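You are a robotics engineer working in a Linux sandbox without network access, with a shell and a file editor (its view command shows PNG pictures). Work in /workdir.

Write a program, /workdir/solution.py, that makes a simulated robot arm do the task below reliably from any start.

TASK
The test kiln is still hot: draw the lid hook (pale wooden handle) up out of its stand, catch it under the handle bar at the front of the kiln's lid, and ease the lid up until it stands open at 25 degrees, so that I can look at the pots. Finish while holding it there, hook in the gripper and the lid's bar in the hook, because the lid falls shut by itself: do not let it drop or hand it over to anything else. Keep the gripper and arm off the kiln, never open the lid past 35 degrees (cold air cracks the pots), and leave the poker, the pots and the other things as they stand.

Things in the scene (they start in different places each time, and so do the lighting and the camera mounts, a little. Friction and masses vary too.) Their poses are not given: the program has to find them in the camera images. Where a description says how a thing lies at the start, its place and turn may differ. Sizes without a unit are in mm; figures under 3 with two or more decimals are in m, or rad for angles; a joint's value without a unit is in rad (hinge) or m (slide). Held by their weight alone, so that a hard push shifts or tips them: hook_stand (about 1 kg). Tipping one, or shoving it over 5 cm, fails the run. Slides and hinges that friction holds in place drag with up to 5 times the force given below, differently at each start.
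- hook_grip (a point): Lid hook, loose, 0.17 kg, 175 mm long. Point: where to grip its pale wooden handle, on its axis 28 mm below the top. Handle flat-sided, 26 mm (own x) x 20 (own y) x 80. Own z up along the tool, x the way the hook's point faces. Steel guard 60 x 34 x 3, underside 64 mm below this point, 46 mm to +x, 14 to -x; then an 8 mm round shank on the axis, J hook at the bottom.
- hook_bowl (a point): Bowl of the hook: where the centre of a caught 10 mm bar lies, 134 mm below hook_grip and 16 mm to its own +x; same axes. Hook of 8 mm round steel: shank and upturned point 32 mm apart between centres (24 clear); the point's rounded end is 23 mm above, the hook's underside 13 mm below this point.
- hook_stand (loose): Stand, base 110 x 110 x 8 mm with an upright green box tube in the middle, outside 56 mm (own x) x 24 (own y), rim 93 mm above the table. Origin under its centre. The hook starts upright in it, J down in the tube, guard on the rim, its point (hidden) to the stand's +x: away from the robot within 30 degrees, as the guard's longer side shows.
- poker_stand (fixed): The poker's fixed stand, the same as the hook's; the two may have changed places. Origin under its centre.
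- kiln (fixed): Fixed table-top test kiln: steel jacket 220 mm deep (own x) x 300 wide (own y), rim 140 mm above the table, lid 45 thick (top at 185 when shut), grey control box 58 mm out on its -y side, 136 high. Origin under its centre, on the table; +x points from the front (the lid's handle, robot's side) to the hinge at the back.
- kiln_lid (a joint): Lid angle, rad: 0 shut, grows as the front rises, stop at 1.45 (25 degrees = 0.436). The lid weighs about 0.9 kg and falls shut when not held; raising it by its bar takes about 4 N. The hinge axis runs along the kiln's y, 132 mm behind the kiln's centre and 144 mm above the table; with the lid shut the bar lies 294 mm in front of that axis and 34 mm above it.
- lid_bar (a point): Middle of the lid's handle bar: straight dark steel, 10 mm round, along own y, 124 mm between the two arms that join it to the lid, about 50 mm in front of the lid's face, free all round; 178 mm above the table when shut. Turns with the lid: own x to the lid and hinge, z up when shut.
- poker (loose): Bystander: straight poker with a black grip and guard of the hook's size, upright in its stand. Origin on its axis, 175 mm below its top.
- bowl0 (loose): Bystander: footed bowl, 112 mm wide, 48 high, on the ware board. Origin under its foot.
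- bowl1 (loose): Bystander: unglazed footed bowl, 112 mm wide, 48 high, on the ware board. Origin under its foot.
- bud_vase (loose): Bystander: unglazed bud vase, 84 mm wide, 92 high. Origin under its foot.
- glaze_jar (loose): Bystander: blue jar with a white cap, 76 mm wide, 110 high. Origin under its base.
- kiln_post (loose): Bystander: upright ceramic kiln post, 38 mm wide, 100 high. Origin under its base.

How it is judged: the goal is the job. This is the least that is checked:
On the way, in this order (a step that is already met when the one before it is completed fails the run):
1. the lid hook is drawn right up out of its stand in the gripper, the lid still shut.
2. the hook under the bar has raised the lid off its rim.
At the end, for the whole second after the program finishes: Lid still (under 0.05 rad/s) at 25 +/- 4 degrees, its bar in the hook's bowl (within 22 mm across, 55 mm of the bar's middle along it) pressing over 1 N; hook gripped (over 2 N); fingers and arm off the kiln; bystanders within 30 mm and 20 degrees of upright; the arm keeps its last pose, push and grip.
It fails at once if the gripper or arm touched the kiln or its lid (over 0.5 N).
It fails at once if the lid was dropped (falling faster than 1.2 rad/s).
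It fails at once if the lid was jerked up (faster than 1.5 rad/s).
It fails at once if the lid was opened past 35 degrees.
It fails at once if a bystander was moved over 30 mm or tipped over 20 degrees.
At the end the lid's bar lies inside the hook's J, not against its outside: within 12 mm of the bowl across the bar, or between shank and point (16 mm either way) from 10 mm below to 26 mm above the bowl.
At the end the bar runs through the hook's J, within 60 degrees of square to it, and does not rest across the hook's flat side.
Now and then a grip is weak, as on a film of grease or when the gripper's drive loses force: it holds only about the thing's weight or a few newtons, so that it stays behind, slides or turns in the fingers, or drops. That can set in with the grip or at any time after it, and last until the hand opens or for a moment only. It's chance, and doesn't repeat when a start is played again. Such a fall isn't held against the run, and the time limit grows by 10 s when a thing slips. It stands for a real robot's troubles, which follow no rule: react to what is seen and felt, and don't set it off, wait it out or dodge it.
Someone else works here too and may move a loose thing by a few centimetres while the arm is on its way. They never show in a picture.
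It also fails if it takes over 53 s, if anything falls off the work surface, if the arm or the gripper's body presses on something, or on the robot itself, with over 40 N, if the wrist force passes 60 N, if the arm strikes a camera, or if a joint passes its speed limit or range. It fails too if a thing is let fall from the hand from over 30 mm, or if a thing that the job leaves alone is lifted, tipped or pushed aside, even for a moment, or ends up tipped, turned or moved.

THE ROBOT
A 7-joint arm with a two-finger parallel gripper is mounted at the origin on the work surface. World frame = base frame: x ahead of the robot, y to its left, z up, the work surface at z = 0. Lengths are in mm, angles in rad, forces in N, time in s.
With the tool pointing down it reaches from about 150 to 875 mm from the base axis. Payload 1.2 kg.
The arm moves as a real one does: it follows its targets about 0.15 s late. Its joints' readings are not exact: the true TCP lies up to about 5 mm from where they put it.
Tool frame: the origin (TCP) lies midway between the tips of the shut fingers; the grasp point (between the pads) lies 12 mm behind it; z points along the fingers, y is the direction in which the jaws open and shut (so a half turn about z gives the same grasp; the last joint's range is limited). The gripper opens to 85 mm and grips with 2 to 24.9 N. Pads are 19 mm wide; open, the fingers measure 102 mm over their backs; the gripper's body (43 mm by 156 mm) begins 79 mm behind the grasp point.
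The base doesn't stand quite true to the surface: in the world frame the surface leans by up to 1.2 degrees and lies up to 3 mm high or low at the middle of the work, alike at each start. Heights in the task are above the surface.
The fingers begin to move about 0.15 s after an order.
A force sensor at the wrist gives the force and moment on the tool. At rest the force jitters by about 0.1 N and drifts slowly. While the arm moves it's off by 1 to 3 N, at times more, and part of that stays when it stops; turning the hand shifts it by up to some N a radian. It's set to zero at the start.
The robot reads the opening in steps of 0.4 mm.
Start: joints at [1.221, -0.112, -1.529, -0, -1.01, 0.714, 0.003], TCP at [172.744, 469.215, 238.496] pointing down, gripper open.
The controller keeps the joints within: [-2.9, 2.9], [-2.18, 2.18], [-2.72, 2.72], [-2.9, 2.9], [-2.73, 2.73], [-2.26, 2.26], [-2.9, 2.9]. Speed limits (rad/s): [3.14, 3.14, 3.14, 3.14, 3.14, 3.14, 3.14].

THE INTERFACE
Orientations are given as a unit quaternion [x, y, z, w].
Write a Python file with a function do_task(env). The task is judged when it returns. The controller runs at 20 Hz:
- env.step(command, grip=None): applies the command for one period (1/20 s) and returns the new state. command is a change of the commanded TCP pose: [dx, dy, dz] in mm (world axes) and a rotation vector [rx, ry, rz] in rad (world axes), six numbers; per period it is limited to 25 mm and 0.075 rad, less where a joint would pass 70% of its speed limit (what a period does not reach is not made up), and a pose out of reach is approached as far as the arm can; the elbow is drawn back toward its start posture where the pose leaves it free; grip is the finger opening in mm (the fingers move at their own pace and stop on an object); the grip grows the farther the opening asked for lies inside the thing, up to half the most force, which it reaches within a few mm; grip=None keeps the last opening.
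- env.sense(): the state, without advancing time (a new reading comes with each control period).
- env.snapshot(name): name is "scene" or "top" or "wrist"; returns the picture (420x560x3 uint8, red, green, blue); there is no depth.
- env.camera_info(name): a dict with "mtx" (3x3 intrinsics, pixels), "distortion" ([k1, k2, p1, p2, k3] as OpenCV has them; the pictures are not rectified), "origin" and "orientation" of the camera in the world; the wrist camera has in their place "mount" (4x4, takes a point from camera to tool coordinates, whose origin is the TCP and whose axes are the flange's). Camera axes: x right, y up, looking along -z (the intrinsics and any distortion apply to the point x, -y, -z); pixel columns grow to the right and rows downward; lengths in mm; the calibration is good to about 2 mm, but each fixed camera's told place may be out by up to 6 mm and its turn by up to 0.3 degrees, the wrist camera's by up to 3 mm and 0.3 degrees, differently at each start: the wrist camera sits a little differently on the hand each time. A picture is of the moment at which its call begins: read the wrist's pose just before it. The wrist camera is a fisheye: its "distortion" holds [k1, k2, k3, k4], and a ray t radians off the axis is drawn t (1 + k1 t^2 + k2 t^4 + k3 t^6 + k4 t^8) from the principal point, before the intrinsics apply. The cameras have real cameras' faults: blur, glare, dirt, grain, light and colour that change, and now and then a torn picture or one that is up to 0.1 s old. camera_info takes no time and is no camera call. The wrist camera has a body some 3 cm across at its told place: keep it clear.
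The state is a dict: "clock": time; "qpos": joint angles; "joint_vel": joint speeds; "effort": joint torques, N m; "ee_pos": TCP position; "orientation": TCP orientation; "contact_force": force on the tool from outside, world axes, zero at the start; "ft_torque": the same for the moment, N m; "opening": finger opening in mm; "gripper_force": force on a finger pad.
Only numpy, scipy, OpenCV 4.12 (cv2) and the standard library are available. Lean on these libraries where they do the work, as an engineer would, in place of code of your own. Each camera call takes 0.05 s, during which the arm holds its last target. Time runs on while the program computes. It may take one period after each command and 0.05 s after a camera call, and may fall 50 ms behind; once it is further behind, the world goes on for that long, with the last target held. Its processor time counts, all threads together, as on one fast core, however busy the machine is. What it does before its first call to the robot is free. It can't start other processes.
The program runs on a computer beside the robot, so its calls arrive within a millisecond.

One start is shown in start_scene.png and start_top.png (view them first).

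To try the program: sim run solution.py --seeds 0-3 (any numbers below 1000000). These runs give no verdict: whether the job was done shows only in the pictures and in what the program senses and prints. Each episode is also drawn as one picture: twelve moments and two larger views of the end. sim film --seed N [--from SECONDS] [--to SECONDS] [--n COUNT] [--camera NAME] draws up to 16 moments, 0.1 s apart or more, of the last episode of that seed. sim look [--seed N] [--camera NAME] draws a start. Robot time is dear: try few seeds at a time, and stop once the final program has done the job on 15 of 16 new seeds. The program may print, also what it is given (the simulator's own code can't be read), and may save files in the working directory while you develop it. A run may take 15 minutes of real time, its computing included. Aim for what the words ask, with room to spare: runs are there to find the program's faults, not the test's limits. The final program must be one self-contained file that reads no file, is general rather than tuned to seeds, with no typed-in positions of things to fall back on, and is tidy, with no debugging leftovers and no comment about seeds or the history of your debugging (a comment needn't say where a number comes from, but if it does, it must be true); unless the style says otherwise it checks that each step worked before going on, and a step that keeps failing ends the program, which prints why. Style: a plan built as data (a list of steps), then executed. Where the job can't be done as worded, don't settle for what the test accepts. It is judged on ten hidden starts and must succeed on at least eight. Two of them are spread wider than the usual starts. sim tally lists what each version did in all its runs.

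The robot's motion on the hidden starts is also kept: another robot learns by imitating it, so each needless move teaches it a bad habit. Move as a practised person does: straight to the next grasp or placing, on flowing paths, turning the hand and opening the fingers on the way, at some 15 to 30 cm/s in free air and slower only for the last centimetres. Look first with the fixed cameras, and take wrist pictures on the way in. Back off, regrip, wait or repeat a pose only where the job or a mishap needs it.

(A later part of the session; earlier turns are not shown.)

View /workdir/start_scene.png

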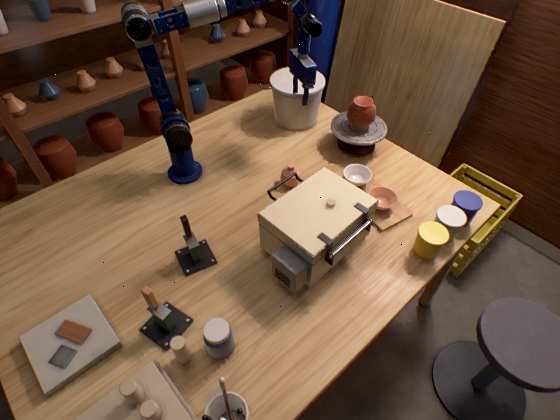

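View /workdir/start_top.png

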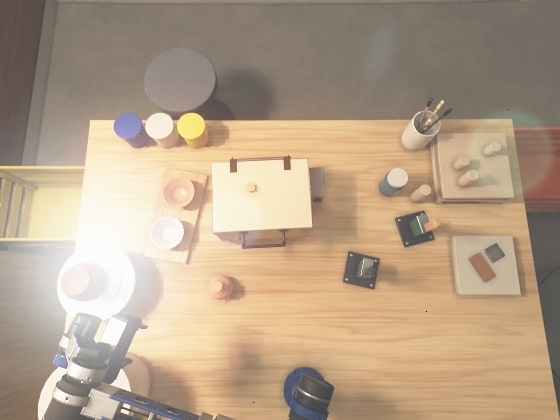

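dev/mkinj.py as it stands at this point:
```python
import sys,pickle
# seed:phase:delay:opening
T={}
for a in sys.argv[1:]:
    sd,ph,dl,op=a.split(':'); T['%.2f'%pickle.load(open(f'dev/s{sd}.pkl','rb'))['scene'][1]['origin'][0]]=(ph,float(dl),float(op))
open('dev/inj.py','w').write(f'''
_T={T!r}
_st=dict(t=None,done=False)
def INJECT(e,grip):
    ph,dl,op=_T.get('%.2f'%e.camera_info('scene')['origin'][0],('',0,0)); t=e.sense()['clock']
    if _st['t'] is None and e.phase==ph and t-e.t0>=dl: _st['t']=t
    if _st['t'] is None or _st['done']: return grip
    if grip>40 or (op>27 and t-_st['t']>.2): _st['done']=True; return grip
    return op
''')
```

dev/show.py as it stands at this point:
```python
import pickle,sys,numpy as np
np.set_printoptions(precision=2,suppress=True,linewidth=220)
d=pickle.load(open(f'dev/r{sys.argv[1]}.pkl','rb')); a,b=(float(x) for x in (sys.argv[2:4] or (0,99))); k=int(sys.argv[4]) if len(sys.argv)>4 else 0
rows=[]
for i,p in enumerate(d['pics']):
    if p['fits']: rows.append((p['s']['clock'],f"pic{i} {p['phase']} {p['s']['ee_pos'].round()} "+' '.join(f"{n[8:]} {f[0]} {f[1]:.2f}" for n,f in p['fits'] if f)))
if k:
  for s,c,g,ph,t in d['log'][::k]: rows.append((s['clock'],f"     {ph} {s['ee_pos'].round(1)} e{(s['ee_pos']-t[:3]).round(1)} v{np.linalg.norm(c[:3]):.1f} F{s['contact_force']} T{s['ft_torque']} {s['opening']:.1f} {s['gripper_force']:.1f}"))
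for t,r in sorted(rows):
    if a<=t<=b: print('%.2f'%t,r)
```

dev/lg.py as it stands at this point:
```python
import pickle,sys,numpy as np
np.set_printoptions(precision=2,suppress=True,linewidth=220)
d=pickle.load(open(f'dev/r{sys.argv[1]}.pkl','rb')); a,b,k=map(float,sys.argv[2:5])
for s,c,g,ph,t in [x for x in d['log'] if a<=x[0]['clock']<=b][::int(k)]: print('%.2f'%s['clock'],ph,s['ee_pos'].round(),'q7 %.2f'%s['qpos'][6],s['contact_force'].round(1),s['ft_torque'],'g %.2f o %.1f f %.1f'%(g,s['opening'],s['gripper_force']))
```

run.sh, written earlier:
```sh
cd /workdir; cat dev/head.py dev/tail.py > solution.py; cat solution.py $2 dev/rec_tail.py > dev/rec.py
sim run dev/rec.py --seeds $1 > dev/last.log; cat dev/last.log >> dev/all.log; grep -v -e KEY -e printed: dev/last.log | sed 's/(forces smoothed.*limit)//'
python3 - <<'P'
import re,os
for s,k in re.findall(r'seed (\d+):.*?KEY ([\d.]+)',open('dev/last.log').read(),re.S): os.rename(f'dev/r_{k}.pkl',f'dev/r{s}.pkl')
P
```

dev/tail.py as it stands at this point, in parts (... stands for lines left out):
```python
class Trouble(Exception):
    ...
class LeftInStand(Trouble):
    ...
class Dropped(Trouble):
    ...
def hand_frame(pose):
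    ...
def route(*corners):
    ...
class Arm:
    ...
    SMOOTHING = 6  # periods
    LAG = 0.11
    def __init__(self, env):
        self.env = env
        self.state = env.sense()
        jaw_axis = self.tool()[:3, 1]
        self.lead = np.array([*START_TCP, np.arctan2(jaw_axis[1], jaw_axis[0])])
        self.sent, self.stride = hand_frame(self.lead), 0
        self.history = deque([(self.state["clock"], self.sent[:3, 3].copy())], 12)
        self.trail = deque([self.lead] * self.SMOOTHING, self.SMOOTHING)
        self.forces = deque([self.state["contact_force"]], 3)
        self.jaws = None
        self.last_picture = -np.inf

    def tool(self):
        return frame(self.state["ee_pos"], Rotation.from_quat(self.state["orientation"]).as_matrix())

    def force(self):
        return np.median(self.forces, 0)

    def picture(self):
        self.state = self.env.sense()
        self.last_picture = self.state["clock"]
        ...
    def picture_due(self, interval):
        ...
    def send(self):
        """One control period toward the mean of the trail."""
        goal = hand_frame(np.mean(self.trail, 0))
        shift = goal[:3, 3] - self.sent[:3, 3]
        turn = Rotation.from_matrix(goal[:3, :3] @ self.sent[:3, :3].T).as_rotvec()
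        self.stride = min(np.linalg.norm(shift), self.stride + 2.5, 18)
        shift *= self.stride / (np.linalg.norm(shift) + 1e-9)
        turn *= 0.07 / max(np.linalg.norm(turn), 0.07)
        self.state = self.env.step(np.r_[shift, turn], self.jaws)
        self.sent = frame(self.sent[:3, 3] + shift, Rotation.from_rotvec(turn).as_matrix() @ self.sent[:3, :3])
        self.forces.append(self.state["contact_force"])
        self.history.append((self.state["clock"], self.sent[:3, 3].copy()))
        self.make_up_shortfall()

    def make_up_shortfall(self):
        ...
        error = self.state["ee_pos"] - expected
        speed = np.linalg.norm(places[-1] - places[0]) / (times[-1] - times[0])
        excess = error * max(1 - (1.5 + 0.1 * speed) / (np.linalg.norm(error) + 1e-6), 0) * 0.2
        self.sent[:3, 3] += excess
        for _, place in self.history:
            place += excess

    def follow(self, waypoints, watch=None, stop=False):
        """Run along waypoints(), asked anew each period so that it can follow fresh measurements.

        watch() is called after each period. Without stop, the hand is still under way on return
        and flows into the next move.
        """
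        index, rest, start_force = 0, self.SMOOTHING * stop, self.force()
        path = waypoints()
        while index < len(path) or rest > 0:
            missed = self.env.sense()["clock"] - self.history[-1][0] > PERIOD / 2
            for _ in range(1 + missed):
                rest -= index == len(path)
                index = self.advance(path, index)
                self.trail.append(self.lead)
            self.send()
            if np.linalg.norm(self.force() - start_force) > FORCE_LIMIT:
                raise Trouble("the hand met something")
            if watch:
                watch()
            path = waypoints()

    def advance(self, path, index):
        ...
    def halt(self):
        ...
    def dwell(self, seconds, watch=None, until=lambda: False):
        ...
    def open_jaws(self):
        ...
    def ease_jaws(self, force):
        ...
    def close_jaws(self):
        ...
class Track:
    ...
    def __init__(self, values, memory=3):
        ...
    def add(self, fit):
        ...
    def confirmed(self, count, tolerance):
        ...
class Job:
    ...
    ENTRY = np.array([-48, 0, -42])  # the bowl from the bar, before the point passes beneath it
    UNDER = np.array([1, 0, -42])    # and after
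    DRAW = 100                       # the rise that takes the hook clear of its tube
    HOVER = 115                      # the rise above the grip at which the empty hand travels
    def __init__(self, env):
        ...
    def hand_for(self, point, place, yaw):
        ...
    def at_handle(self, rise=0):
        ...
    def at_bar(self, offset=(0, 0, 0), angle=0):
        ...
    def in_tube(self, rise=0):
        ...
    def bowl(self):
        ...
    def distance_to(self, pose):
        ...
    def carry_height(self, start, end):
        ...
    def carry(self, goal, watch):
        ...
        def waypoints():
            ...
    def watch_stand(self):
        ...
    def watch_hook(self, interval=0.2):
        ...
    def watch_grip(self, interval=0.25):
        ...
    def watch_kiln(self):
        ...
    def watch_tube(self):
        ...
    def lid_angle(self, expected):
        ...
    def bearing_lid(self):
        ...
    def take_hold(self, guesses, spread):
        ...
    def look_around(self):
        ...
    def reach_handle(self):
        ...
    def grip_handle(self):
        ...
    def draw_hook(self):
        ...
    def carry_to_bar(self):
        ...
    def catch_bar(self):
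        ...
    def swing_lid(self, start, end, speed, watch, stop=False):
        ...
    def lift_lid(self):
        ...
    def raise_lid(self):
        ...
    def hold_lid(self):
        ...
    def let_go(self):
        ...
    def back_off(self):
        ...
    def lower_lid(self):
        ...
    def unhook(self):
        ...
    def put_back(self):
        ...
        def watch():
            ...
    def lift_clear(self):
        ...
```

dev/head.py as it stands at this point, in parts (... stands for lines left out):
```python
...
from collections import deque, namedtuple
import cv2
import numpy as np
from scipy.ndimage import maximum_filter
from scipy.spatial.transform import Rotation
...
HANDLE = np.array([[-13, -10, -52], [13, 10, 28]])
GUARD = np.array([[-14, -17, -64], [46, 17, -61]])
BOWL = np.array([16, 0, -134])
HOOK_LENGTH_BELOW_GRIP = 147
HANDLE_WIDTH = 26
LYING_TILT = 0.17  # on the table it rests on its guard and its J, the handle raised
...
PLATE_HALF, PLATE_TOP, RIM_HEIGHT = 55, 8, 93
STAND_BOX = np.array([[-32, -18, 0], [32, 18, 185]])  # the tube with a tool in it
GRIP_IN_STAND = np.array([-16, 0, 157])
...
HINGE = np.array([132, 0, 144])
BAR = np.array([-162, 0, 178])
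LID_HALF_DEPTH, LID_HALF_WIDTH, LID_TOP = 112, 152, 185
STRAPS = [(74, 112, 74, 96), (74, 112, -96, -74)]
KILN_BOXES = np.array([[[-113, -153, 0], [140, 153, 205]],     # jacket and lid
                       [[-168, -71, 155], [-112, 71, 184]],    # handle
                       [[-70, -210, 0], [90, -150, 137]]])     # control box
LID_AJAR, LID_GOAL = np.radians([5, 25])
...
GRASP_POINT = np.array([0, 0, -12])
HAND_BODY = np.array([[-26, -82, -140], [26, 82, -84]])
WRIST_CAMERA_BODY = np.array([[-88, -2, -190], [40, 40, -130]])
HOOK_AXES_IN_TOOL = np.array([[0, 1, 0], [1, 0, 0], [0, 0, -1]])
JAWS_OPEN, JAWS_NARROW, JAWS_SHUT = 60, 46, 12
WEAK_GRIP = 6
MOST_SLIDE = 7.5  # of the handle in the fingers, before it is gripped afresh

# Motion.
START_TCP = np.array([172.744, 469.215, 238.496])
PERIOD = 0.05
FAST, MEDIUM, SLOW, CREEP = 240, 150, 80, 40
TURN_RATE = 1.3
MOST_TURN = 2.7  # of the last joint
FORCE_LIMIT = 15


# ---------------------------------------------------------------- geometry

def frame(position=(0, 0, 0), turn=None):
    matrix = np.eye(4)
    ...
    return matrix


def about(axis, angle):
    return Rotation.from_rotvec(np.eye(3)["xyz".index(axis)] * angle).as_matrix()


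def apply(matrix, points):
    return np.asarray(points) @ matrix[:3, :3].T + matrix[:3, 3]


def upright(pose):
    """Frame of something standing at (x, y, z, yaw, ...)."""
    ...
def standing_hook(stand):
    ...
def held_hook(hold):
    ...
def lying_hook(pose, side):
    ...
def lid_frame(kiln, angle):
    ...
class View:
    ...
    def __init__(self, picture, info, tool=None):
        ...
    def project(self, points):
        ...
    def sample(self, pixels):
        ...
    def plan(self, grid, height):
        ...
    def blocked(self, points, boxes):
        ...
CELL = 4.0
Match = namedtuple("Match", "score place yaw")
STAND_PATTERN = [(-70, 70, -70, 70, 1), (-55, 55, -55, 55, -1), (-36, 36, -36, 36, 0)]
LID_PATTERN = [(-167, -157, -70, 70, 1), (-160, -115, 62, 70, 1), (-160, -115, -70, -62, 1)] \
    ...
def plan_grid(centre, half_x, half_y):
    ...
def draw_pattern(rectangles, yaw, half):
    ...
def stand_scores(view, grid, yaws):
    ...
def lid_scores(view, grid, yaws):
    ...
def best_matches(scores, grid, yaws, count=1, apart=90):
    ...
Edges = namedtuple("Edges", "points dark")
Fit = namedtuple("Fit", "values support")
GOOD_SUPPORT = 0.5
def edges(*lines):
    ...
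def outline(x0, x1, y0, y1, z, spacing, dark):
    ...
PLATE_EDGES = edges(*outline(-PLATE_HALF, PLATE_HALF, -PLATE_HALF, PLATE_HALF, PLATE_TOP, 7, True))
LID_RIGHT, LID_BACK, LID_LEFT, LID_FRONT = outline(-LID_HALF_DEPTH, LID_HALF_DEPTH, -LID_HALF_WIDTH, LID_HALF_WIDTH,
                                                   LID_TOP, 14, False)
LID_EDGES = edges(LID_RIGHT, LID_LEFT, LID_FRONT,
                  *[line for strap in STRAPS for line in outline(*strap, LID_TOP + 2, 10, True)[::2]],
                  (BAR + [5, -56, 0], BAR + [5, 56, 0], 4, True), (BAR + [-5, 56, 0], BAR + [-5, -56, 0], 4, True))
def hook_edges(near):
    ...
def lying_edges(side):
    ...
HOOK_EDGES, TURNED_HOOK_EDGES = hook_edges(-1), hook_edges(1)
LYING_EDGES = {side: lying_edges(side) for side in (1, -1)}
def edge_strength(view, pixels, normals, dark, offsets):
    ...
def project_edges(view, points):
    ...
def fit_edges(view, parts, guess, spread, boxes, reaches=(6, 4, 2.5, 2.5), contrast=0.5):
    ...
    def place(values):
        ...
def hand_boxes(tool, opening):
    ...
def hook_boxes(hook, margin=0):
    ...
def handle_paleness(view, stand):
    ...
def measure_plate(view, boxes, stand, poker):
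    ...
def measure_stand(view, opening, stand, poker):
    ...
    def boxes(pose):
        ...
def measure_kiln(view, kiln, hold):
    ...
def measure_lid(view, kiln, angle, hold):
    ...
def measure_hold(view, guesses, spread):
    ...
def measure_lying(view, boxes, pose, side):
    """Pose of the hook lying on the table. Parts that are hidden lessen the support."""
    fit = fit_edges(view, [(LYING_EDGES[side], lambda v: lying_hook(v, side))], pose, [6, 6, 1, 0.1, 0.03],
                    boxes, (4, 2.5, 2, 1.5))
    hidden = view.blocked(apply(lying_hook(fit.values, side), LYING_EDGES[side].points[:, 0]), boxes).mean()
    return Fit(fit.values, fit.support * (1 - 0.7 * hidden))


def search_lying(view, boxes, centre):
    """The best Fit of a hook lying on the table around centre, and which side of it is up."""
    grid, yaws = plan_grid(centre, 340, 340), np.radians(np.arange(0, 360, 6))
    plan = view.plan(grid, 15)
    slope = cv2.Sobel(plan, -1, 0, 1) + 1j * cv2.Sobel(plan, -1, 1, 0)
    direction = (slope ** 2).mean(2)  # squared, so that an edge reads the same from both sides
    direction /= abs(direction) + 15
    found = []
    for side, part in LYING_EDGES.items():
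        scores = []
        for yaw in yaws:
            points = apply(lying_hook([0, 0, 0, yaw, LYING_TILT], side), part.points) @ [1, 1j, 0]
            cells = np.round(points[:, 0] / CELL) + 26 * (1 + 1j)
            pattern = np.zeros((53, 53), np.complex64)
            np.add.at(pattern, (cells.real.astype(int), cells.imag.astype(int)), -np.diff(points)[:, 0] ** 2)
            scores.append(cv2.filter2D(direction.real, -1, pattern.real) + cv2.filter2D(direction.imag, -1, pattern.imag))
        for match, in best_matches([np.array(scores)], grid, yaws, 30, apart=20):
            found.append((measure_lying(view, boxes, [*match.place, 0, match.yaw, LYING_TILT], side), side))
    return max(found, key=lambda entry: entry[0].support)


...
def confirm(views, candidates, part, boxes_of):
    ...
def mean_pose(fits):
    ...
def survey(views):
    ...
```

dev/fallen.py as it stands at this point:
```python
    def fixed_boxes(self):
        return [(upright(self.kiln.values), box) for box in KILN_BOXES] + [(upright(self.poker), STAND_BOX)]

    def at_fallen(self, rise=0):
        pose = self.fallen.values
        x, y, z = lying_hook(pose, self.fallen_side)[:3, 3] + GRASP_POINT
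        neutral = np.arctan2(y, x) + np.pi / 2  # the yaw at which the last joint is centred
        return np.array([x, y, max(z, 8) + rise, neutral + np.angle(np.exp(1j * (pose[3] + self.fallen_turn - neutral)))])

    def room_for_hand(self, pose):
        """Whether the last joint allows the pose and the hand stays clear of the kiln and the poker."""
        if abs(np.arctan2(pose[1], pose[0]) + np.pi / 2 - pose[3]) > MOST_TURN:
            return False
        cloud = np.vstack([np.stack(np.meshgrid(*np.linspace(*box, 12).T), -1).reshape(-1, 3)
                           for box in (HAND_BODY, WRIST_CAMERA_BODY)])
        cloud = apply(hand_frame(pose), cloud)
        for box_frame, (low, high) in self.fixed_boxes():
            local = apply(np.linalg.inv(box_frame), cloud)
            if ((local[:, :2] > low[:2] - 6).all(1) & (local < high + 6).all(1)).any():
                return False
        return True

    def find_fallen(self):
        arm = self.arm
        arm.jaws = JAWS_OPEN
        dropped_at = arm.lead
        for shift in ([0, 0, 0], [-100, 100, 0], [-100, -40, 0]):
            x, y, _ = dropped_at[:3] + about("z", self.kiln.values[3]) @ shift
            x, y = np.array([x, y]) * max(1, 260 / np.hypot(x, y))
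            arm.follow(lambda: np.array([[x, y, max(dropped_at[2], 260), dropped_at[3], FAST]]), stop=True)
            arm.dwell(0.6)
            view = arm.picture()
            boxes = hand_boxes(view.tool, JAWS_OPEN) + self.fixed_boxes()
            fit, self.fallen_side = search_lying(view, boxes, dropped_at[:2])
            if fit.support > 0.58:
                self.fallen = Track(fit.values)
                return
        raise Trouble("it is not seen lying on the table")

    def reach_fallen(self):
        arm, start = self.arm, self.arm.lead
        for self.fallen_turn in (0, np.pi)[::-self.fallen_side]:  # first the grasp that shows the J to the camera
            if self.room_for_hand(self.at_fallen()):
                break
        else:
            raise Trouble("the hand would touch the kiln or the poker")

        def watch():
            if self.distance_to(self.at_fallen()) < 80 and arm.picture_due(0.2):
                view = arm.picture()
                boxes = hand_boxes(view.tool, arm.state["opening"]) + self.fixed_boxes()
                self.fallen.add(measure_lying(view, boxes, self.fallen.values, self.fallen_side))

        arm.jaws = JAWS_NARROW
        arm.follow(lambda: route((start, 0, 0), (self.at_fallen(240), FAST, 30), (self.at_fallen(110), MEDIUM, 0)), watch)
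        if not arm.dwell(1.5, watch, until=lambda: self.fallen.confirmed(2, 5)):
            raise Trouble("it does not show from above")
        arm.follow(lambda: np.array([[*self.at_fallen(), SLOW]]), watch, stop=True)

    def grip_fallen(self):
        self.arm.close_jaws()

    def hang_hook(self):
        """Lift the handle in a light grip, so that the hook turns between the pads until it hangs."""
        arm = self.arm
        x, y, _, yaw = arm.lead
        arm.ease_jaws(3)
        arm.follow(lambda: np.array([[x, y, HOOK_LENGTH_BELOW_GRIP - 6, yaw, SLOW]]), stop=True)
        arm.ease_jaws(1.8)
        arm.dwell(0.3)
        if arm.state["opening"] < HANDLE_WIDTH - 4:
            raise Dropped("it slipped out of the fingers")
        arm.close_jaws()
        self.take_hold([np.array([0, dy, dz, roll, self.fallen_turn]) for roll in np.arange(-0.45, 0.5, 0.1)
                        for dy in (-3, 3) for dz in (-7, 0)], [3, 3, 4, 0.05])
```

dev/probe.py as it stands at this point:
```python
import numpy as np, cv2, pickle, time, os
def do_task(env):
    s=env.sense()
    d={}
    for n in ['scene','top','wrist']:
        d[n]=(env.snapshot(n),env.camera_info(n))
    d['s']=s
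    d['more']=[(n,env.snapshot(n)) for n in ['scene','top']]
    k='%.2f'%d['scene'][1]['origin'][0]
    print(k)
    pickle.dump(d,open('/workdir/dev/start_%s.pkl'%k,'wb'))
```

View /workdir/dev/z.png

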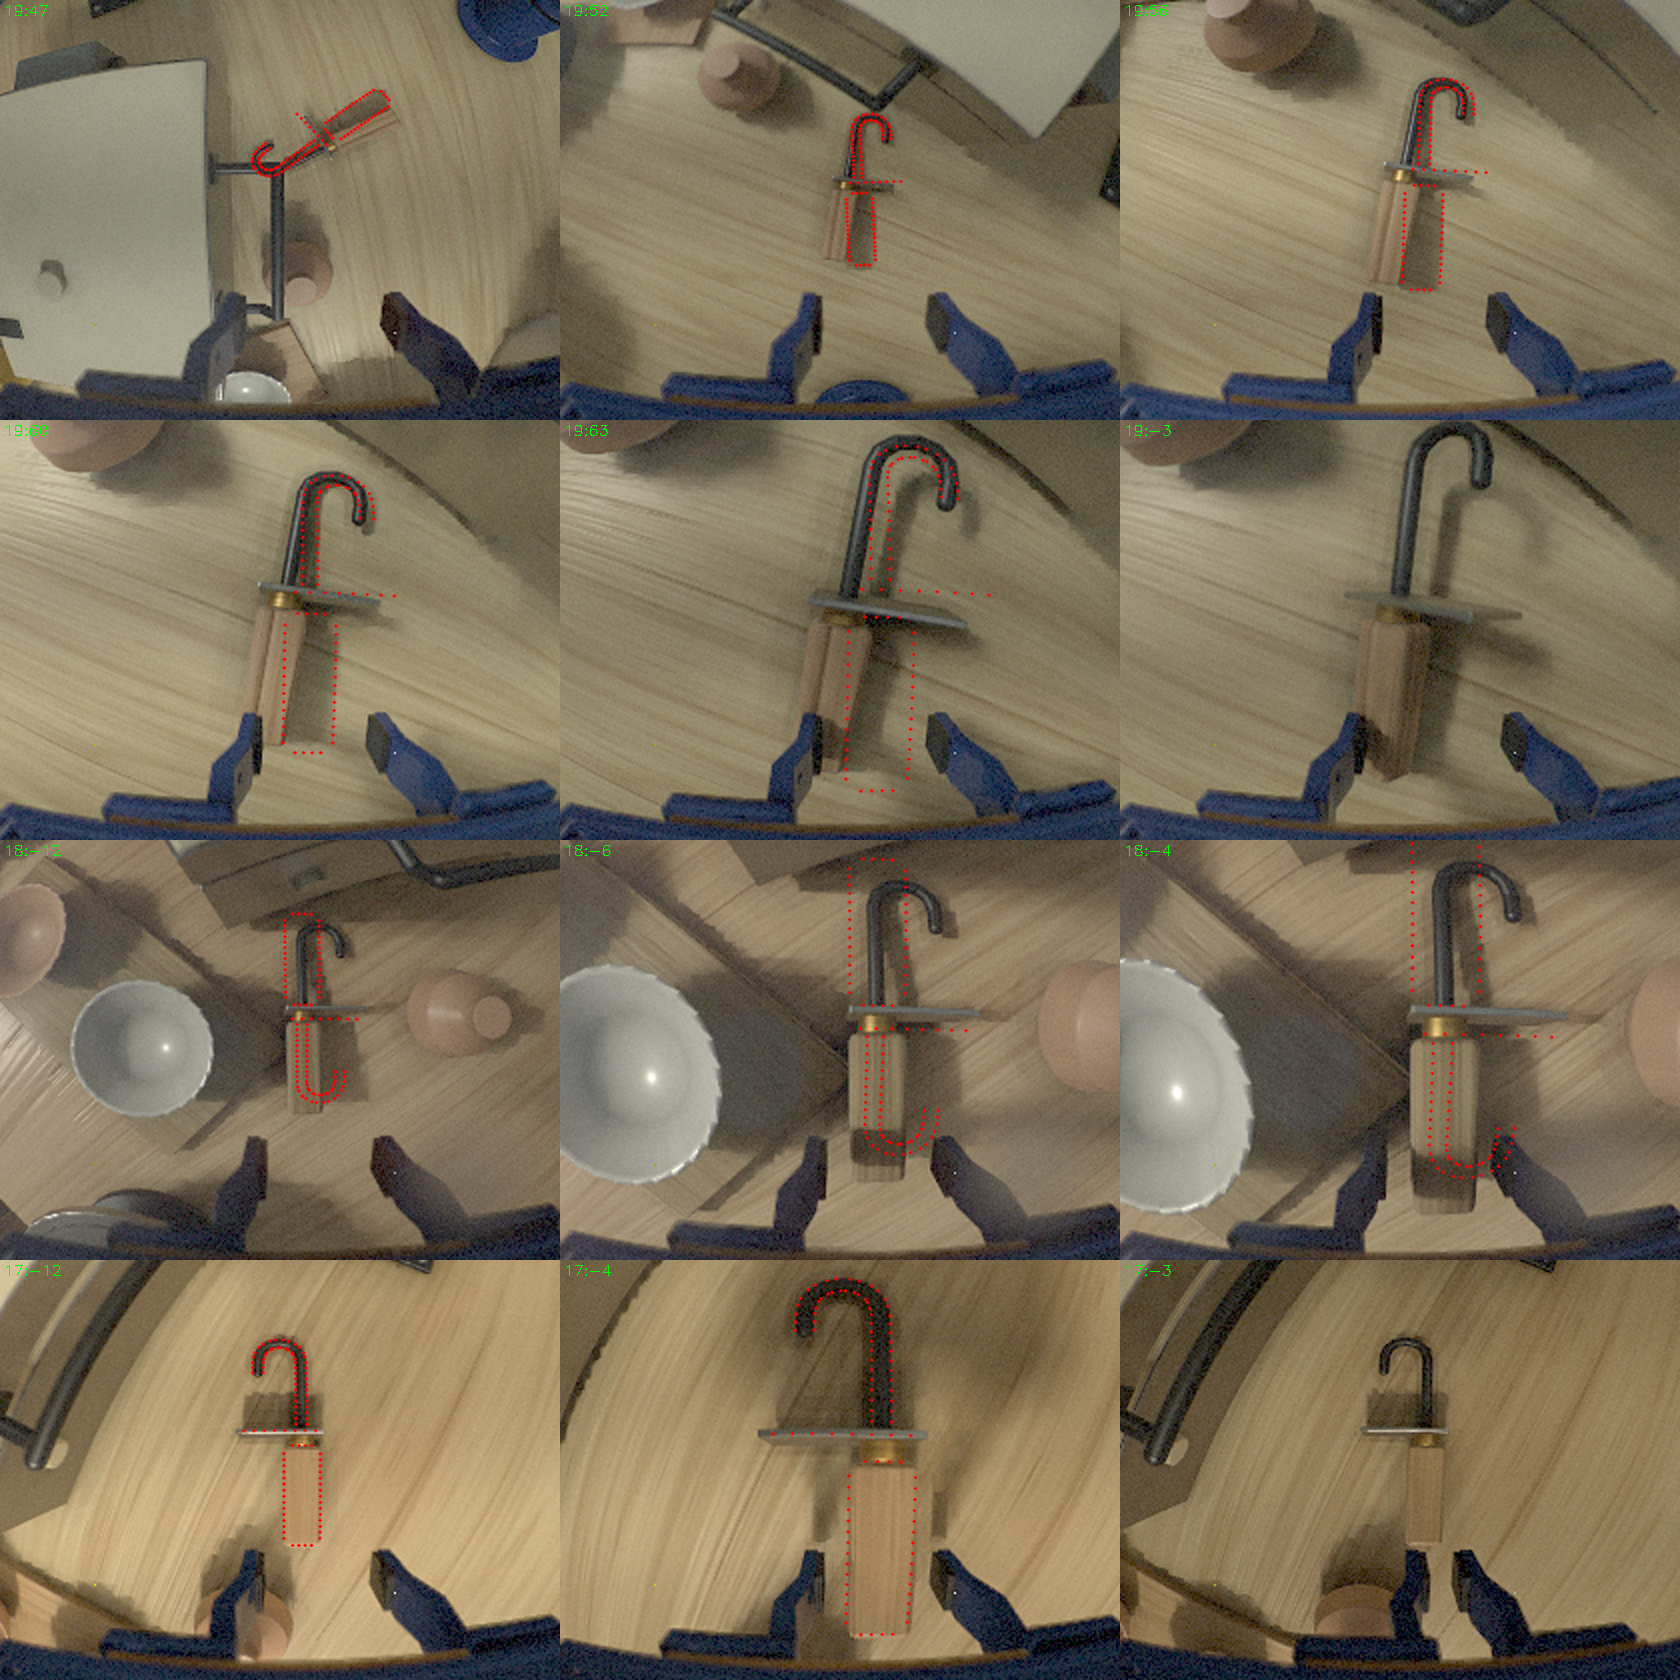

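```bash
cd /workdir; python3 - <<'E'
s=open('dev/tail.py').read()
a=s.index('        jaw_axis = '); b=s.index('        self.trail = deque')
s=s[:a]+'''        self.lead = np.array([*START_TCP, self.reading(0)[3]])
        self.sent, self.stride = self.lead.copy(), 0
        self.history = deque([np.r_[self.state["clock"], self.sent]], 12)
'''+s[b:]
s=s.replace('''    def force(self):''','''    def reading(self, near_yaw):
        """The measured (x, y, z, yaw), the yaw within half a turn of near_yaw."""
        x, y, _ = self.tool()[:3, 1]
        return np.array([*self.state["ee_pos"], near_yaw + wrap(np.arctan2(y, x) - near_yaw)])

    def force(self):''')
a=s.index('        goal = hand_frame(np.mean'); b=s.index('    def follow')
s=s[:a]+'''        move = np.mean(self.trail, 0) - self.sent
        length = np.linalg.norm(move[:3])
        self.stride = min(length, self.stride + 2.5, 18)  # time lost to a picture is made up gently
        move = np.r_[move[:3] * self.stride / (length + 1e-9), np.clip(move[3], -0.07, 0.07)]
        self.state = self.env.step(np.r_[move[:3], 0, 0, move[3]], self.jaws)
        self.sent += move
        self.forces.append(self.state["contact_force"])
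        self.history.append(np.r_[self.state["clock"], self.sent])
        if np.linalg.norm(self.force()) < 6:
            self.make_up_shortfall()

    def make_up_shortfall(self):
        """The controller drops what a period does not reach, so in free air keep sent true to the readings."""
        times, *poses = np.array(self.history).T
        error = self.reading(self.sent[3]) - [np.interp(times[-1] - self.LAG, times, pose) for pose in poses]
        play = np.array([1.5, 1.5, 1.5, 0.01]) + 0.12 * np.ptp(poses, axis=1) / np.ptp(times)
        excess = 0.2 * (error - np.clip(error, -play, play))
        self.sent += excess
        for entry in self.history:
            entry[1:] += excess

'''+s[b:]
s=s.replace("def follow(self, waypoints, watch=None, stop=False):","def follow(self, waypoints, watch=None, stop=False, most_force=MOST_FORCE):")
s=s.replace("index, rest, start_force = 0, self.SMOOTHING * stop, self.force()\n","index, rest = 0, self.SMOOTHING * stop\n        most_force = max(most_force, np.linalg.norm(self.force()) + 6)\n")
s=s.replace("np.linalg.norm(self.force() - start_force) > FORCE_LIMIT","np.linalg.norm(self.force()) > most_force")
open('dev/tail.py','w').write(s)
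s=open('dev/head.py').read()
s=s.replace("FORCE_LIMIT = 15","MOST_FORCE = 16").replace('''def apply(''','''def wrap(angle):
    return (angle + np.pi) % (2 * np.pi) - np.pi


def apply(''')
s=s.replace('''def search_lying(''','''def refine_lying(view, boxes, pose, side):
    """As measure_lying, also tried with the handle further to either side, as its shadow looks much like it."""
    sideways = np.array([np.cos(pose[3]), np.sin(pose[3]), 0, side / 75, 0])
    return max((measure_lying(view, boxes, pose + shift * sideways, side) for shift in (0, -5, 5, -10, 10)),
               key=lambda fit: fit.support)


def search_lying(''')
s=s.replace('''    return max(found, key=lambda entry: entry[0].support)''','''    found.sort(key=lambda entry: -entry[0].support)
    return max(((refine_lying(view, boxes, fit.values, side), side) for fit, side in found[:5]),
               key=lambda entry: entry[0].support)''')
open('dev/head.py','w').write(s)
s=open('dev/fallen.py').read()
s=s.replace("np.angle(np.exp(1j * (pose[3] + self.fallen_turn - neutral)))","wrap(pose[3] + self.fallen_turn - neutral)")
s=s.replace("self.fallen.add(measure_lying(","self.fallen.add(refine_lying(").replace("SLOW]]), watch, stop=True)","SLOW]]), watch, stop=True, most_force=7)")
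a=s.index('        arm.ease_jaws(3)'); b=s.index('        self.take_hold')
s=s[:a]+'''        arm.follow(lambda: np.array([[x, y, z + 20, yaw, SLOW]]), stop=True)
        arm.ease_jaws(3.2)
        arm.follow(lambda: np.array([[x, y, HOOK_LENGTH_BELOW_GRIP - 6, yaw, SLOW]]), stop=True)
        if arm.state["gripper_force"] < 0.5:
            raise Dropped("it slipped out of the fingers")
        arm.ease_jaws(2)
        arm.dwell(0.2)
        arm.close_jaws()
'''+s[b:]
s=s.replace("x, y, _, yaw = arm.lead\n        arm.follow(lambda: np.array([[x, y, z + 20","x, y, z, yaw = arm.lead\n        arm.follow(lambda: np.array([[x, y, z + 20")
open('dev/fallen.py','w').write(s)
E
python3 - <<'E'
import sys; sys.path.insert(0,'/workdir/dev')
from head import *
for side in (1,-1):
    p=np.array([0,0,0,.3,.17]); sw=np.array([np.cos(p[3]), np.sin(p[3]), 0, side / 75, 0])
    print([(apply(lying_hook(p+5*sw,side),q)-apply(lying_hook(p,side),q)).round(1) for q in ([0,0,0],BOWL)])
E
python3 dev/mkinj.py 17:carry_to_bar:0.7:31 18:catch_bar:0.2:31 19:lift_lid:0.2:31 20:carry_to_bar:0.7:25.9 21:lift_lid:0.0:25.92 22:raise_lid:0.8:25.85; bash dev/run.sh 17-22 dev/inj.py | grep -v -e File -e '^      '
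```

```text
[array([8.5, 2.8, 0. ]), array([-0.2,  0.9,  0. ])]
[array([8.6, 2.5, 0. ]), array([ 0.3, -0.8,  0. ])]
seed 17: stopped at 38.27 s: the program stopped with an error, or used up its computing time (38.27 s, 1.72 s of it while the program computed)
  peaks : {'wrist_N': 6.46, 'joint_speed': 0.38}
    Traceback (most recent call last):
    Could not carry the hook to the lid's bar: the grip went weak. Trying again.
    Could not put the hook back for a fresh grip: the hook slipped out of the fingers. Trying again.
    Could not ease the lid open: the hook moved in the fingers. Trying again.
    Could not reach for the hook's handle: the stand was moved from under the hand. Trying again.
    The lid is held open at 23.9 degrees, as the wrist camera sees it.
    reach_handle@0.0 grip_handle@4.7 draw_hook@5.3 carry_to_bar@6.2 put_back@7.1 find_fallen@7.4 reach_fallen@8.4 grip_fallen@12.3 hang_hook@12.7 carry_to_bar@17.2 catch_bar@18.4 lift_lid@19.6 raise_lid@20.4 lower_lid@21.6 unhook@22.7 put_back@23.7 reach_handle@28.1 back_off@28.1 reach_handle@29.2 grip_handle@31.4 draw_hook@32.0 carry_to_bar@32.9 catch_bar@34.0 lift_lid@35.1 raise_lid@36.1 hold_lid@37.7
    end t=38.1 F [-0.9 -1.  -5.1] grip 25.9 12.5 hold [ 1.15  1.43  5.82 -0.04 -0.  ] first [ 1.1   1.46  0.98 -0.   -0.  ]
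seed 18: ran (26.41 s, 1.31 s of it while the program computed)
  peaks : {'wrist_N': 6.42, 'joint_speed': 0.31}
    Could not catch the hook under the bar: the grip went weak. Trying again.
    Could not put the hook back for a fresh grip: the hook slipped out of the fingers. Trying again.
    The lid is held open at 25.0 degrees, as the wrist camera sees it.
    reach_handle@0.0 grip_handle@5.0 draw_hook@5.5 carry_to_bar@6.4 catch_bar@9.2 put_back@9.6 find_fallen@9.9 reach_fallen@10.9 grip_fallen@14.7 hang_hook@15.1 carry_to_bar@19.5 catch_bar@20.8 lift_lid@21.9 raise_lid@22.7 hold_lid@24.4
    end t=24.8 F [ 0.3  0.2 -5.2] grip 25.9 12.5 hold [-0.57 -2.8  -4.38  0.01  0.  ] first [-0.54 -2.8  -5.36 -0.   -0.  ]
seed 19: stopped at 29.95 s: the program stopped with an error, or used up its computing time (29.95 s, 1.85 s of it while the program computed)
  peaks : {'wrist_N': 5.94, 'joint_speed': 0.58}
    Traceback (most recent call last):
    Could not lift the lid off its rim: the grip went weak. Trying again.
    Could not take the hook from under the bar: the hook slipped out of the fingers. Trying again.
    The lid is held open at 24.1 degrees, as the wrist camera sees it.
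    reach_handle@0.0 grip_handle@5.0 draw_hook@5.6 carry_to_bar@6.5 catch_bar@9.4 lift_lid@10.6 lower_lid@11.0 unhook@11.1 find_fallen@11.3 reach_fallen@14.4 grip_fallen@19.4 hang_hook@19.8 carry_to_bar@24.3 catch_bar@25.8 lift_lid@26.9 raise_lid@27.8 hold_lid@29.4
    end t=29.8 F [-0.9  0.3 -5.4] grip 25.9 12.5 hold [ 1.73  3.8  -4.06 -0.16  3.14] first [ 1.8   3.83 -2.8  -0.16  3.14]
seed 20: ran (20.47 s, 0.62 s of it while the program computed)
  peaks : {'wrist_N': 6.95, 'joint_speed': 0.5}
    Could not carry the hook to the lid's bar: the grip went weak. Trying again.
    The lid is held open at 23.7 degrees, as the wrist camera sees it.
    reach_handle@0.0 grip_handle@4.9 draw_hook@5.5 carry_to_bar@6.4 put_back@7.5 reach_handle@11.6 grip_handle@12.2 draw_hook@12.8 carry_to_bar@13.6 catch_bar@14.9 lift_lid@16.0 raise_lid@16.8 hold_lid@18.4
    end t=18.9 F [-0.1 -2.  -5.7] grip 25.9 12.5 hold [ 0.62 -0.03  1.71 -0.02  0.  ] first [ 0.67 -0.02  1.93 -0.    0.  ]
seed 21: stopped at 26.52 s: the program stopped with an error, or used up its computing time (26.52 s, 0.57 s of it while the program computed)
  peaks : {'wrist_N': 6.57, 'joint_speed': 0.3}
    Traceback (most recent call last):
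    Could not lift the lid off its rim: the grip went weak. Trying again.
    The lid is held open at 23.8 degrees, as the wrist camera sees it.
    reach_handle@0.0 grip_handle@4.9 draw_hook@5.5 carry_to_bar@6.3 catch_bar@8.9 lift_lid@10.0 unhook@10.4 put_back@11.6 reach_handle@17.5 grip_handle@18.3 draw_hook@18.9 carry_to_bar@19.8 catch_bar@22.4 lift_lid@23.5 raise_lid@24.3 hold_lid@25.9
    end t=26.4 F [-1.8  0.3 -5.3] grip 25.9 12.5 hold [ 0.3  -0.37  0.48 -0.01  0.  ] first [ 0.28 -0.34  0.21  0.01  0.  ]
seed 22: ran (14.54 s, 0.54 s of it while the program computed)
  peaks : {'wrist_N': 6.15, 'joint_speed': 0.4}
    The lid is held open at 23.8 degrees, as the wrist camera sees it.
    reach_handle@0.0 grip_handle@5.2 draw_hook@5.8 carry_to_bar@6.7 catch_bar@9.1 lift_lid@10.2 raise_lid@11.0 hold_lid@12.6
    end t=13.1 F [-1.1  0.5 -4.9] grip 25.9 7.5 hold [ 0.03  1.29  1.8  -0.04 -0.  ] first [ 0.    1.33 -2.94 -0.01  0.  ]
seed 17 drawn, picture: /workdir/pics/film_85_17.png
seed 18 drawn, picture: /workdir/pics/film_85_18.png
seed 19 drawn, picture: /workdir/pics/film_85_19.png
seed 20 drawn, picture: /workdir/pics/film_85_20.png
seed 21 drawn, picture: /workdir/pics/film_85_21.png
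seed 22 drawn, picture: /workdir/pics/film_85_22.png
6 run
```

```bash
cd /workdir; sed -n 1,12p dev/last.log; ls -la dev/r*.pkl | awk '{print $5,$9}' | tr '\n' ' '; python3 dev/show.py 22 8 14 | cut -c1-150; python3 dev/lg.py 22 8.5 14 4; python3 dev/show.py 20 16 19 | cut -c1-150
```

```text
seed 17: stopped at 38.27 s: the program stopped with an error, or used up its computing time (38.27 s, 1.72 s of it while the program computed)
  peaks (forces smoothed over 0.04 s; joint_speed as a share of its limit): {'wrist_N': 6.46, 'joint_speed': 0.38}
  printed:
    Traceback (most recent call last):
      File "/workdir/dev/rec.py", line 1096, in do_task
        pickle.dump(dict(log=e.log,pics=e.pics,kiln=j.kiln.values,stand=j.stand.values,poker=j.poker),open('/workdir/dev/r_%s.pkl'%k,'wb'))
        ~~~~~~~~~~~^^^^^^^^^^^^^^^^^^^^^^^^^^^^^^^^^^^^^^^^^^^^^^^^^^^^^^^^^^^^^^^^^^^^^^^^^^^^^^^^^^^^^^^^^^^^^^^^^^^^^^^^^^^^^^^^^^^^^^^^
    OSError: [Errno 27] File too large
    Could not carry the hook to the lid's bar: the grip went weak. Trying again.
    Could not put the hook back for a fresh grip: the hook slipped out of the fingers. Trying again.
    Could not ease the lid open: the hook moved in the fingers. Trying again.
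    Could not reach for the hook's handle: the stand was moved from under the hand. Trying again.
41130683 dev/r0.pkl 41136803 dev/r1.pkl 36905510 dev/r10.pkl 48964902 dev/r11.pkl 36181907 dev/r12.pkl 36186664 dev/r13.pkl 34756856 dev/r14.pkl 34043376 dev/r15.pkl 56822457 dev/r16.pkl 67108864 dev/r17.pkl 59644102 dev/r18.pkl 67108864 dev/r19.pkl 40421948 dev/r2.pkl 60969659 dev/r20.pkl 67108864 dev/r21.pkl 41827837 dev/r22.pkl 38999763 dev/r3.pkl 37615694 dev/r4.pkl 36181215 dev/r5.pkl 35460917 dev/r6.pkl 36178501 dev/r7.pkl 34036623 dev/r8.pkl 34759591 dev/r9.pkl 8.19 pic27 carry_to_bar [365. -62. 363.] hold [-0.04  1.32  1.54 -0.05  0.  ] 0.72
8.39 pic28 carry_to_bar [361. -25. 362.] hold [ 0.01  1.3  -3.96 -0.02  0.  ] 0.68 kiln [571.65 141.12  -0.82   0.25] 0.96
8.54 pic29 carry_to_bar [358.  15. 361.] hold [-0.02  1.31 -3.45 -0.02 -0.  ] 0.73 kiln [571.88 141.08  -0.89   0.26] 0.93
8.69 pic30 carry_to_bar [355.  48. 356.] hold [ 0.    1.3  -3.72 -0.02 -0.  ] 0.55 kiln [572.13 141.52  -0.92   0.26] 0.94
8.84 pic31 carry_to_bar [355.  73. 342.] hold [-0.05  1.32 -3.9  -0.02 -0.  ] 0.62 kiln [572.02 141.57  -0.7    0.25] 0.93
8.99 pic32 carry_to_bar [353.  83. 320.] hold [ 0.03  1.3  -3.77 -0.02 -0.  ] 0.60 kiln [572.13 141.62  -0.78   0.25] 0.94
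9.14 pic33 catch_bar [354.  85. 297.] hold [-0.03  1.31 -3.88 -0.02 -0.  ] 0.48 kiln [572.3  141.61  -0.83   0.26] 0.93
9.29 pic34 catch_bar [354.  86. 280.] hold [ 0.    1.3  -3.66 -0.02 -0.  ] 0.68 kiln [572.17 141.72  -0.89   0.25] 0.95
9.44 pic35 catch_bar [357.  87. 269.] hold [-0.03  1.32 -3.77 -0.02 -0.  ] 0.53 kiln [572.2  141.7   -0.55   0.25] 0.96
9.59 pic36 catch_bar [367.  89. 262.] hold [-0.03  1.32 -3.66 -0.01 -0.  ] 0.64 kiln [572.09 141.69  -0.77   0.25] 0.95
9.74 pic37 catch_bar [375.  91. 257.] hold [-0.02  1.31 -3.77 -0.02 -0.  ] 0.69 kiln [572.24 141.66  -0.95   0.25] 0.93
9.89 pic38 catch_bar [388.  95. 258.] hold [-0.02  1.32 -4.05 -0.02 -0.  ] 0.72 kiln [572.17 141.66  -0.78   0.25] 0.00
10.04 pic39 catch_bar [396.  97. 263.] hold [-0.07  1.33 -3.89 -0.02 -0.  ] 0.68 kiln [572.38 141.63  -0.49   0.25] 0.92
10.19 pic40 catch_bar [401.  98. 273.] hold [-0.07  1.33 -3.65 -0.02 -0.  ] 0.74 kiln [572.48 141.64  -0.52   0.25] 0.94
10.34 pic41 lift_lid [402.  98. 285.] hold [-0.07  1.33 -3.84 -0.01 -0.  ] 0.71
10.49 pic42 lift_lid [401.  98. 295.] hold [-0.06  1.32 -3.83 -0.02 -0.  ] 0.66
10.64 pic43 lift_lid [400.  98. 301.] hold [-0.05  1.33 -3.94 -0.02 -0.  ] 0.64
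10.79 pic44 lift_lid [401.  98. 306.] hold [-0.06  1.32 -3.74 -0.02 -0.  ] 0.65
10.94 pic45 lift_lid [401.  98. 313.] hold [-0.05  1.32 -3.74 -0.02 -0.  ] 0.69
11.19 pic46 raise_lid [403.  99. 323.] hold [-0.01  1.31 -3.51 -0.02 -0.  ] 0.55
11.44 pic47 raise_lid [406.  99. 337.] hold [-0.07  1.33 -3.68 -0.01 -0.  ] 0.68
11.69 pic48 raise_lid [411. 100. 356.] hold [-0.05  1.32 -3.84 -0.02 -0.  ] 0.64
11.94 pic49 raise_lid [417. 102. 374.] hold [-0.08  1.33 -3.75 -0.02 -0.  ] 0.67
12.19 pic50 raise_lid [426. 104. 393.] hold [-0.01  1.31 -3.61 -0.02 -0.  ] 0.58
12.44 pic51 raise_lid [434. 106. 410.] hold [ 0.02  1.3   1.7  -0.04 -0.  ] 0.54
12.69 pic52 hold_lid [440. 108. 421.] hold [ 0.03  1.29  1.95 -0.04 -0.  ] 0.72
12.94 pic53 hold_lid [441. 108. 422.] hold [ 0.04  1.29  1.8  -0.04 -0.  ] 0.61
12.99 pic54 hold_lid [441. 108. 422.] lid [573.48 141.35  -0.76   0.26   0.41] 0.94
13.04 pic55 hold_lid [441. 108. 422.] lid [573.3  141.42  -0.77   0.26   0.42] 0.92
8.54 carry_to_bar [358.  15. 361.] q7 1.34 [-0.6 -1.5 -1.1] [-0.15 -0.01 -0.02] g 12.00 o 25.9 f 12.4
8.84 carry_to_bar [355.  73. 342.] q7 1.51 [ 1.  -0.4  0.7] [-0.   -0.02 -0.02] g 12.00 o 25.9 f 12.4
9.14 catch_bar [354.  85. 297.] q7 1.55 [ 0.6  1.7 -0.8] [ 0.01  0.01 -0.04] g 12.00 o 25.9 f 12.4
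9.44 catch_bar [357.  87. 269.] q7 1.56 [ 1.   0.9 -1.2] [-0.01  0.04 -0.03] g 12.00 o 25.9 f 12.4
9.74 catch_bar [375.  91. 257.] q7 1.56 [-0.2  0.5 -1.6] [ 0.01  0.01 -0.03] g 12.00 o 25.9 f 12.4
10.04 catch_bar [396.  97. 263.] q7 1.56 [ 0.4  0.8 -1.1] [ 0.01  0.   -0.03] g 12.00 o 25.9 f 12.4
10.34 lift_lid [402.  98. 285.] q7 1.56 [ 0.7 -0.4 -2. ] [ 0.01 -0.04 -0.03] g 12.00 o 25.9 f 12.4
10.64 lift_lid [400.  98. 301.] q7 1.56 [ 0.3  0.7 -5.8] [ 0.01  0.01 -0.03] g 12.00 o 25.9 f 12.4
10.94 lift_lid [401.  98. 313.] q7 1.56 [ 0.6  0.3 -6.6] [-0.01  0.03 -0.03] g 12.00 o 25.9 f 12.4
11.19 raise_lid [403.  99. 323.] q7 1.56 [ 0.6  1.7 -6.3] [ 0.    0.03 -0.03] g 12.00 o 25.9 f 12.4
11.44 raise_lid [406.  99. 337.] q7 1.56 [ 1.1  0.6 -6.8] [-0.01  0.08 -0.03] g 12.00 o 25.9 f 12.4
11.69 raise_lid [411. 100. 356.] q7 1.56 [ 0.6  0.2 -5.1] [-0.04  0.17 -0.03] g 12.00 o 25.9 f 12.4
11.94 raise_lid [417. 102. 374.] q7 1.56 [-0.7  0.4 -4.8] [-0.06  0.34 -0.02] g 25.85 o 25.9 f 12.4
12.19 raise_lid [426. 104. 393.] q7 1.56 [-0.4  1.2 -4.5] [-0.07  0.38 -0.04] g 25.85 o 25.9 f 7.7
12.44 raise_lid [434. 106. 410.] q7 1.56 [-1.1  0.6 -4.3] [-0.09  0.43 -0.03] g 25.85 o 25.9 f 7.3
12.69 hold_lid [440. 108. 421.] q7 1.56 [-1.   0.8 -4.9] [-0.13  0.44 -0.03] g 25.85 o 25.9 f 7.4
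12.94 hold_lid [441. 108. 422.] q7 1.56 [-0.6  0.3 -4.9] [-0.13  0.45 -0.03] g 25.85 o 25.9 f 7.4
16.14 pic68 lift_lid [427.  76. 281.] hold [ 0.56 -0.01  1.72 -0.02  0.  ] 0.74
16.29 pic69 lift_lid [426.  77. 290.] hold [ 0.56 -0.    1.55 -0.02  0.  ] 0.74
16.44 pic70 lift_lid [426.  78. 297.] hold [ 0.56  0.    1.46 -0.02  0.  ] 0.71
16.59 pic71 lift_lid [426.  78. 301.] hold [ 0.57 -0.01  1.84 -0.02  0.  ] 0.74
16.74 pic72 lift_lid [427.  78. 307.] hold [ 0.56 -0.01  1.54 -0.02  0.  ] 0.76
16.99 pic73 raise_lid [429.  78. 319.] hold [ 0.56 -0.01  1.87 -0.02  0.  ] 0.70
17.24 pic74 raise_lid [431.  79. 333.] hold [ 0.56 -0.01  1.6  -0.02  0.  ] 0.67
17.49 pic75 raise_lid [436.  79. 351.] hold [ 0.56 -0.01  1.82 -0.02  0.  ] 0.75
17.74 pic76 raise_lid [443.  79. 370.] hold [ 0.57 -0.01  1.6  -0.02  0.  ] 0.69
17.99 pic77 raise_lid [451.  79. 389.] hold [ 0.57 -0.01  1.56 -0.02  0.  ] 0.66
18.24 pic78 raise_lid [460.  80. 406.] hold [ 0.58 -0.02  1.72 -0.02  0.  ] 0.70
18.49 pic79 hold_lid [466.  80. 417.] hold [ 0.62 -0.03  1.3  -0.02  0.  ] 0.63
18.74 pic80 hold_lid [467.  80. 418.] hold [ 0.62 -0.03  1.71 -0.02  0.  ] 0.60
18.79 pic81 hold_lid [467.  80. 418.] lid [604.31  78.15   0.75   0.01   0.41] 0.97
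18.84 pic82 hold_lid [467.  80. 418.] lid [604.3   78.17   0.77   0.01   0.41] 0.94
```

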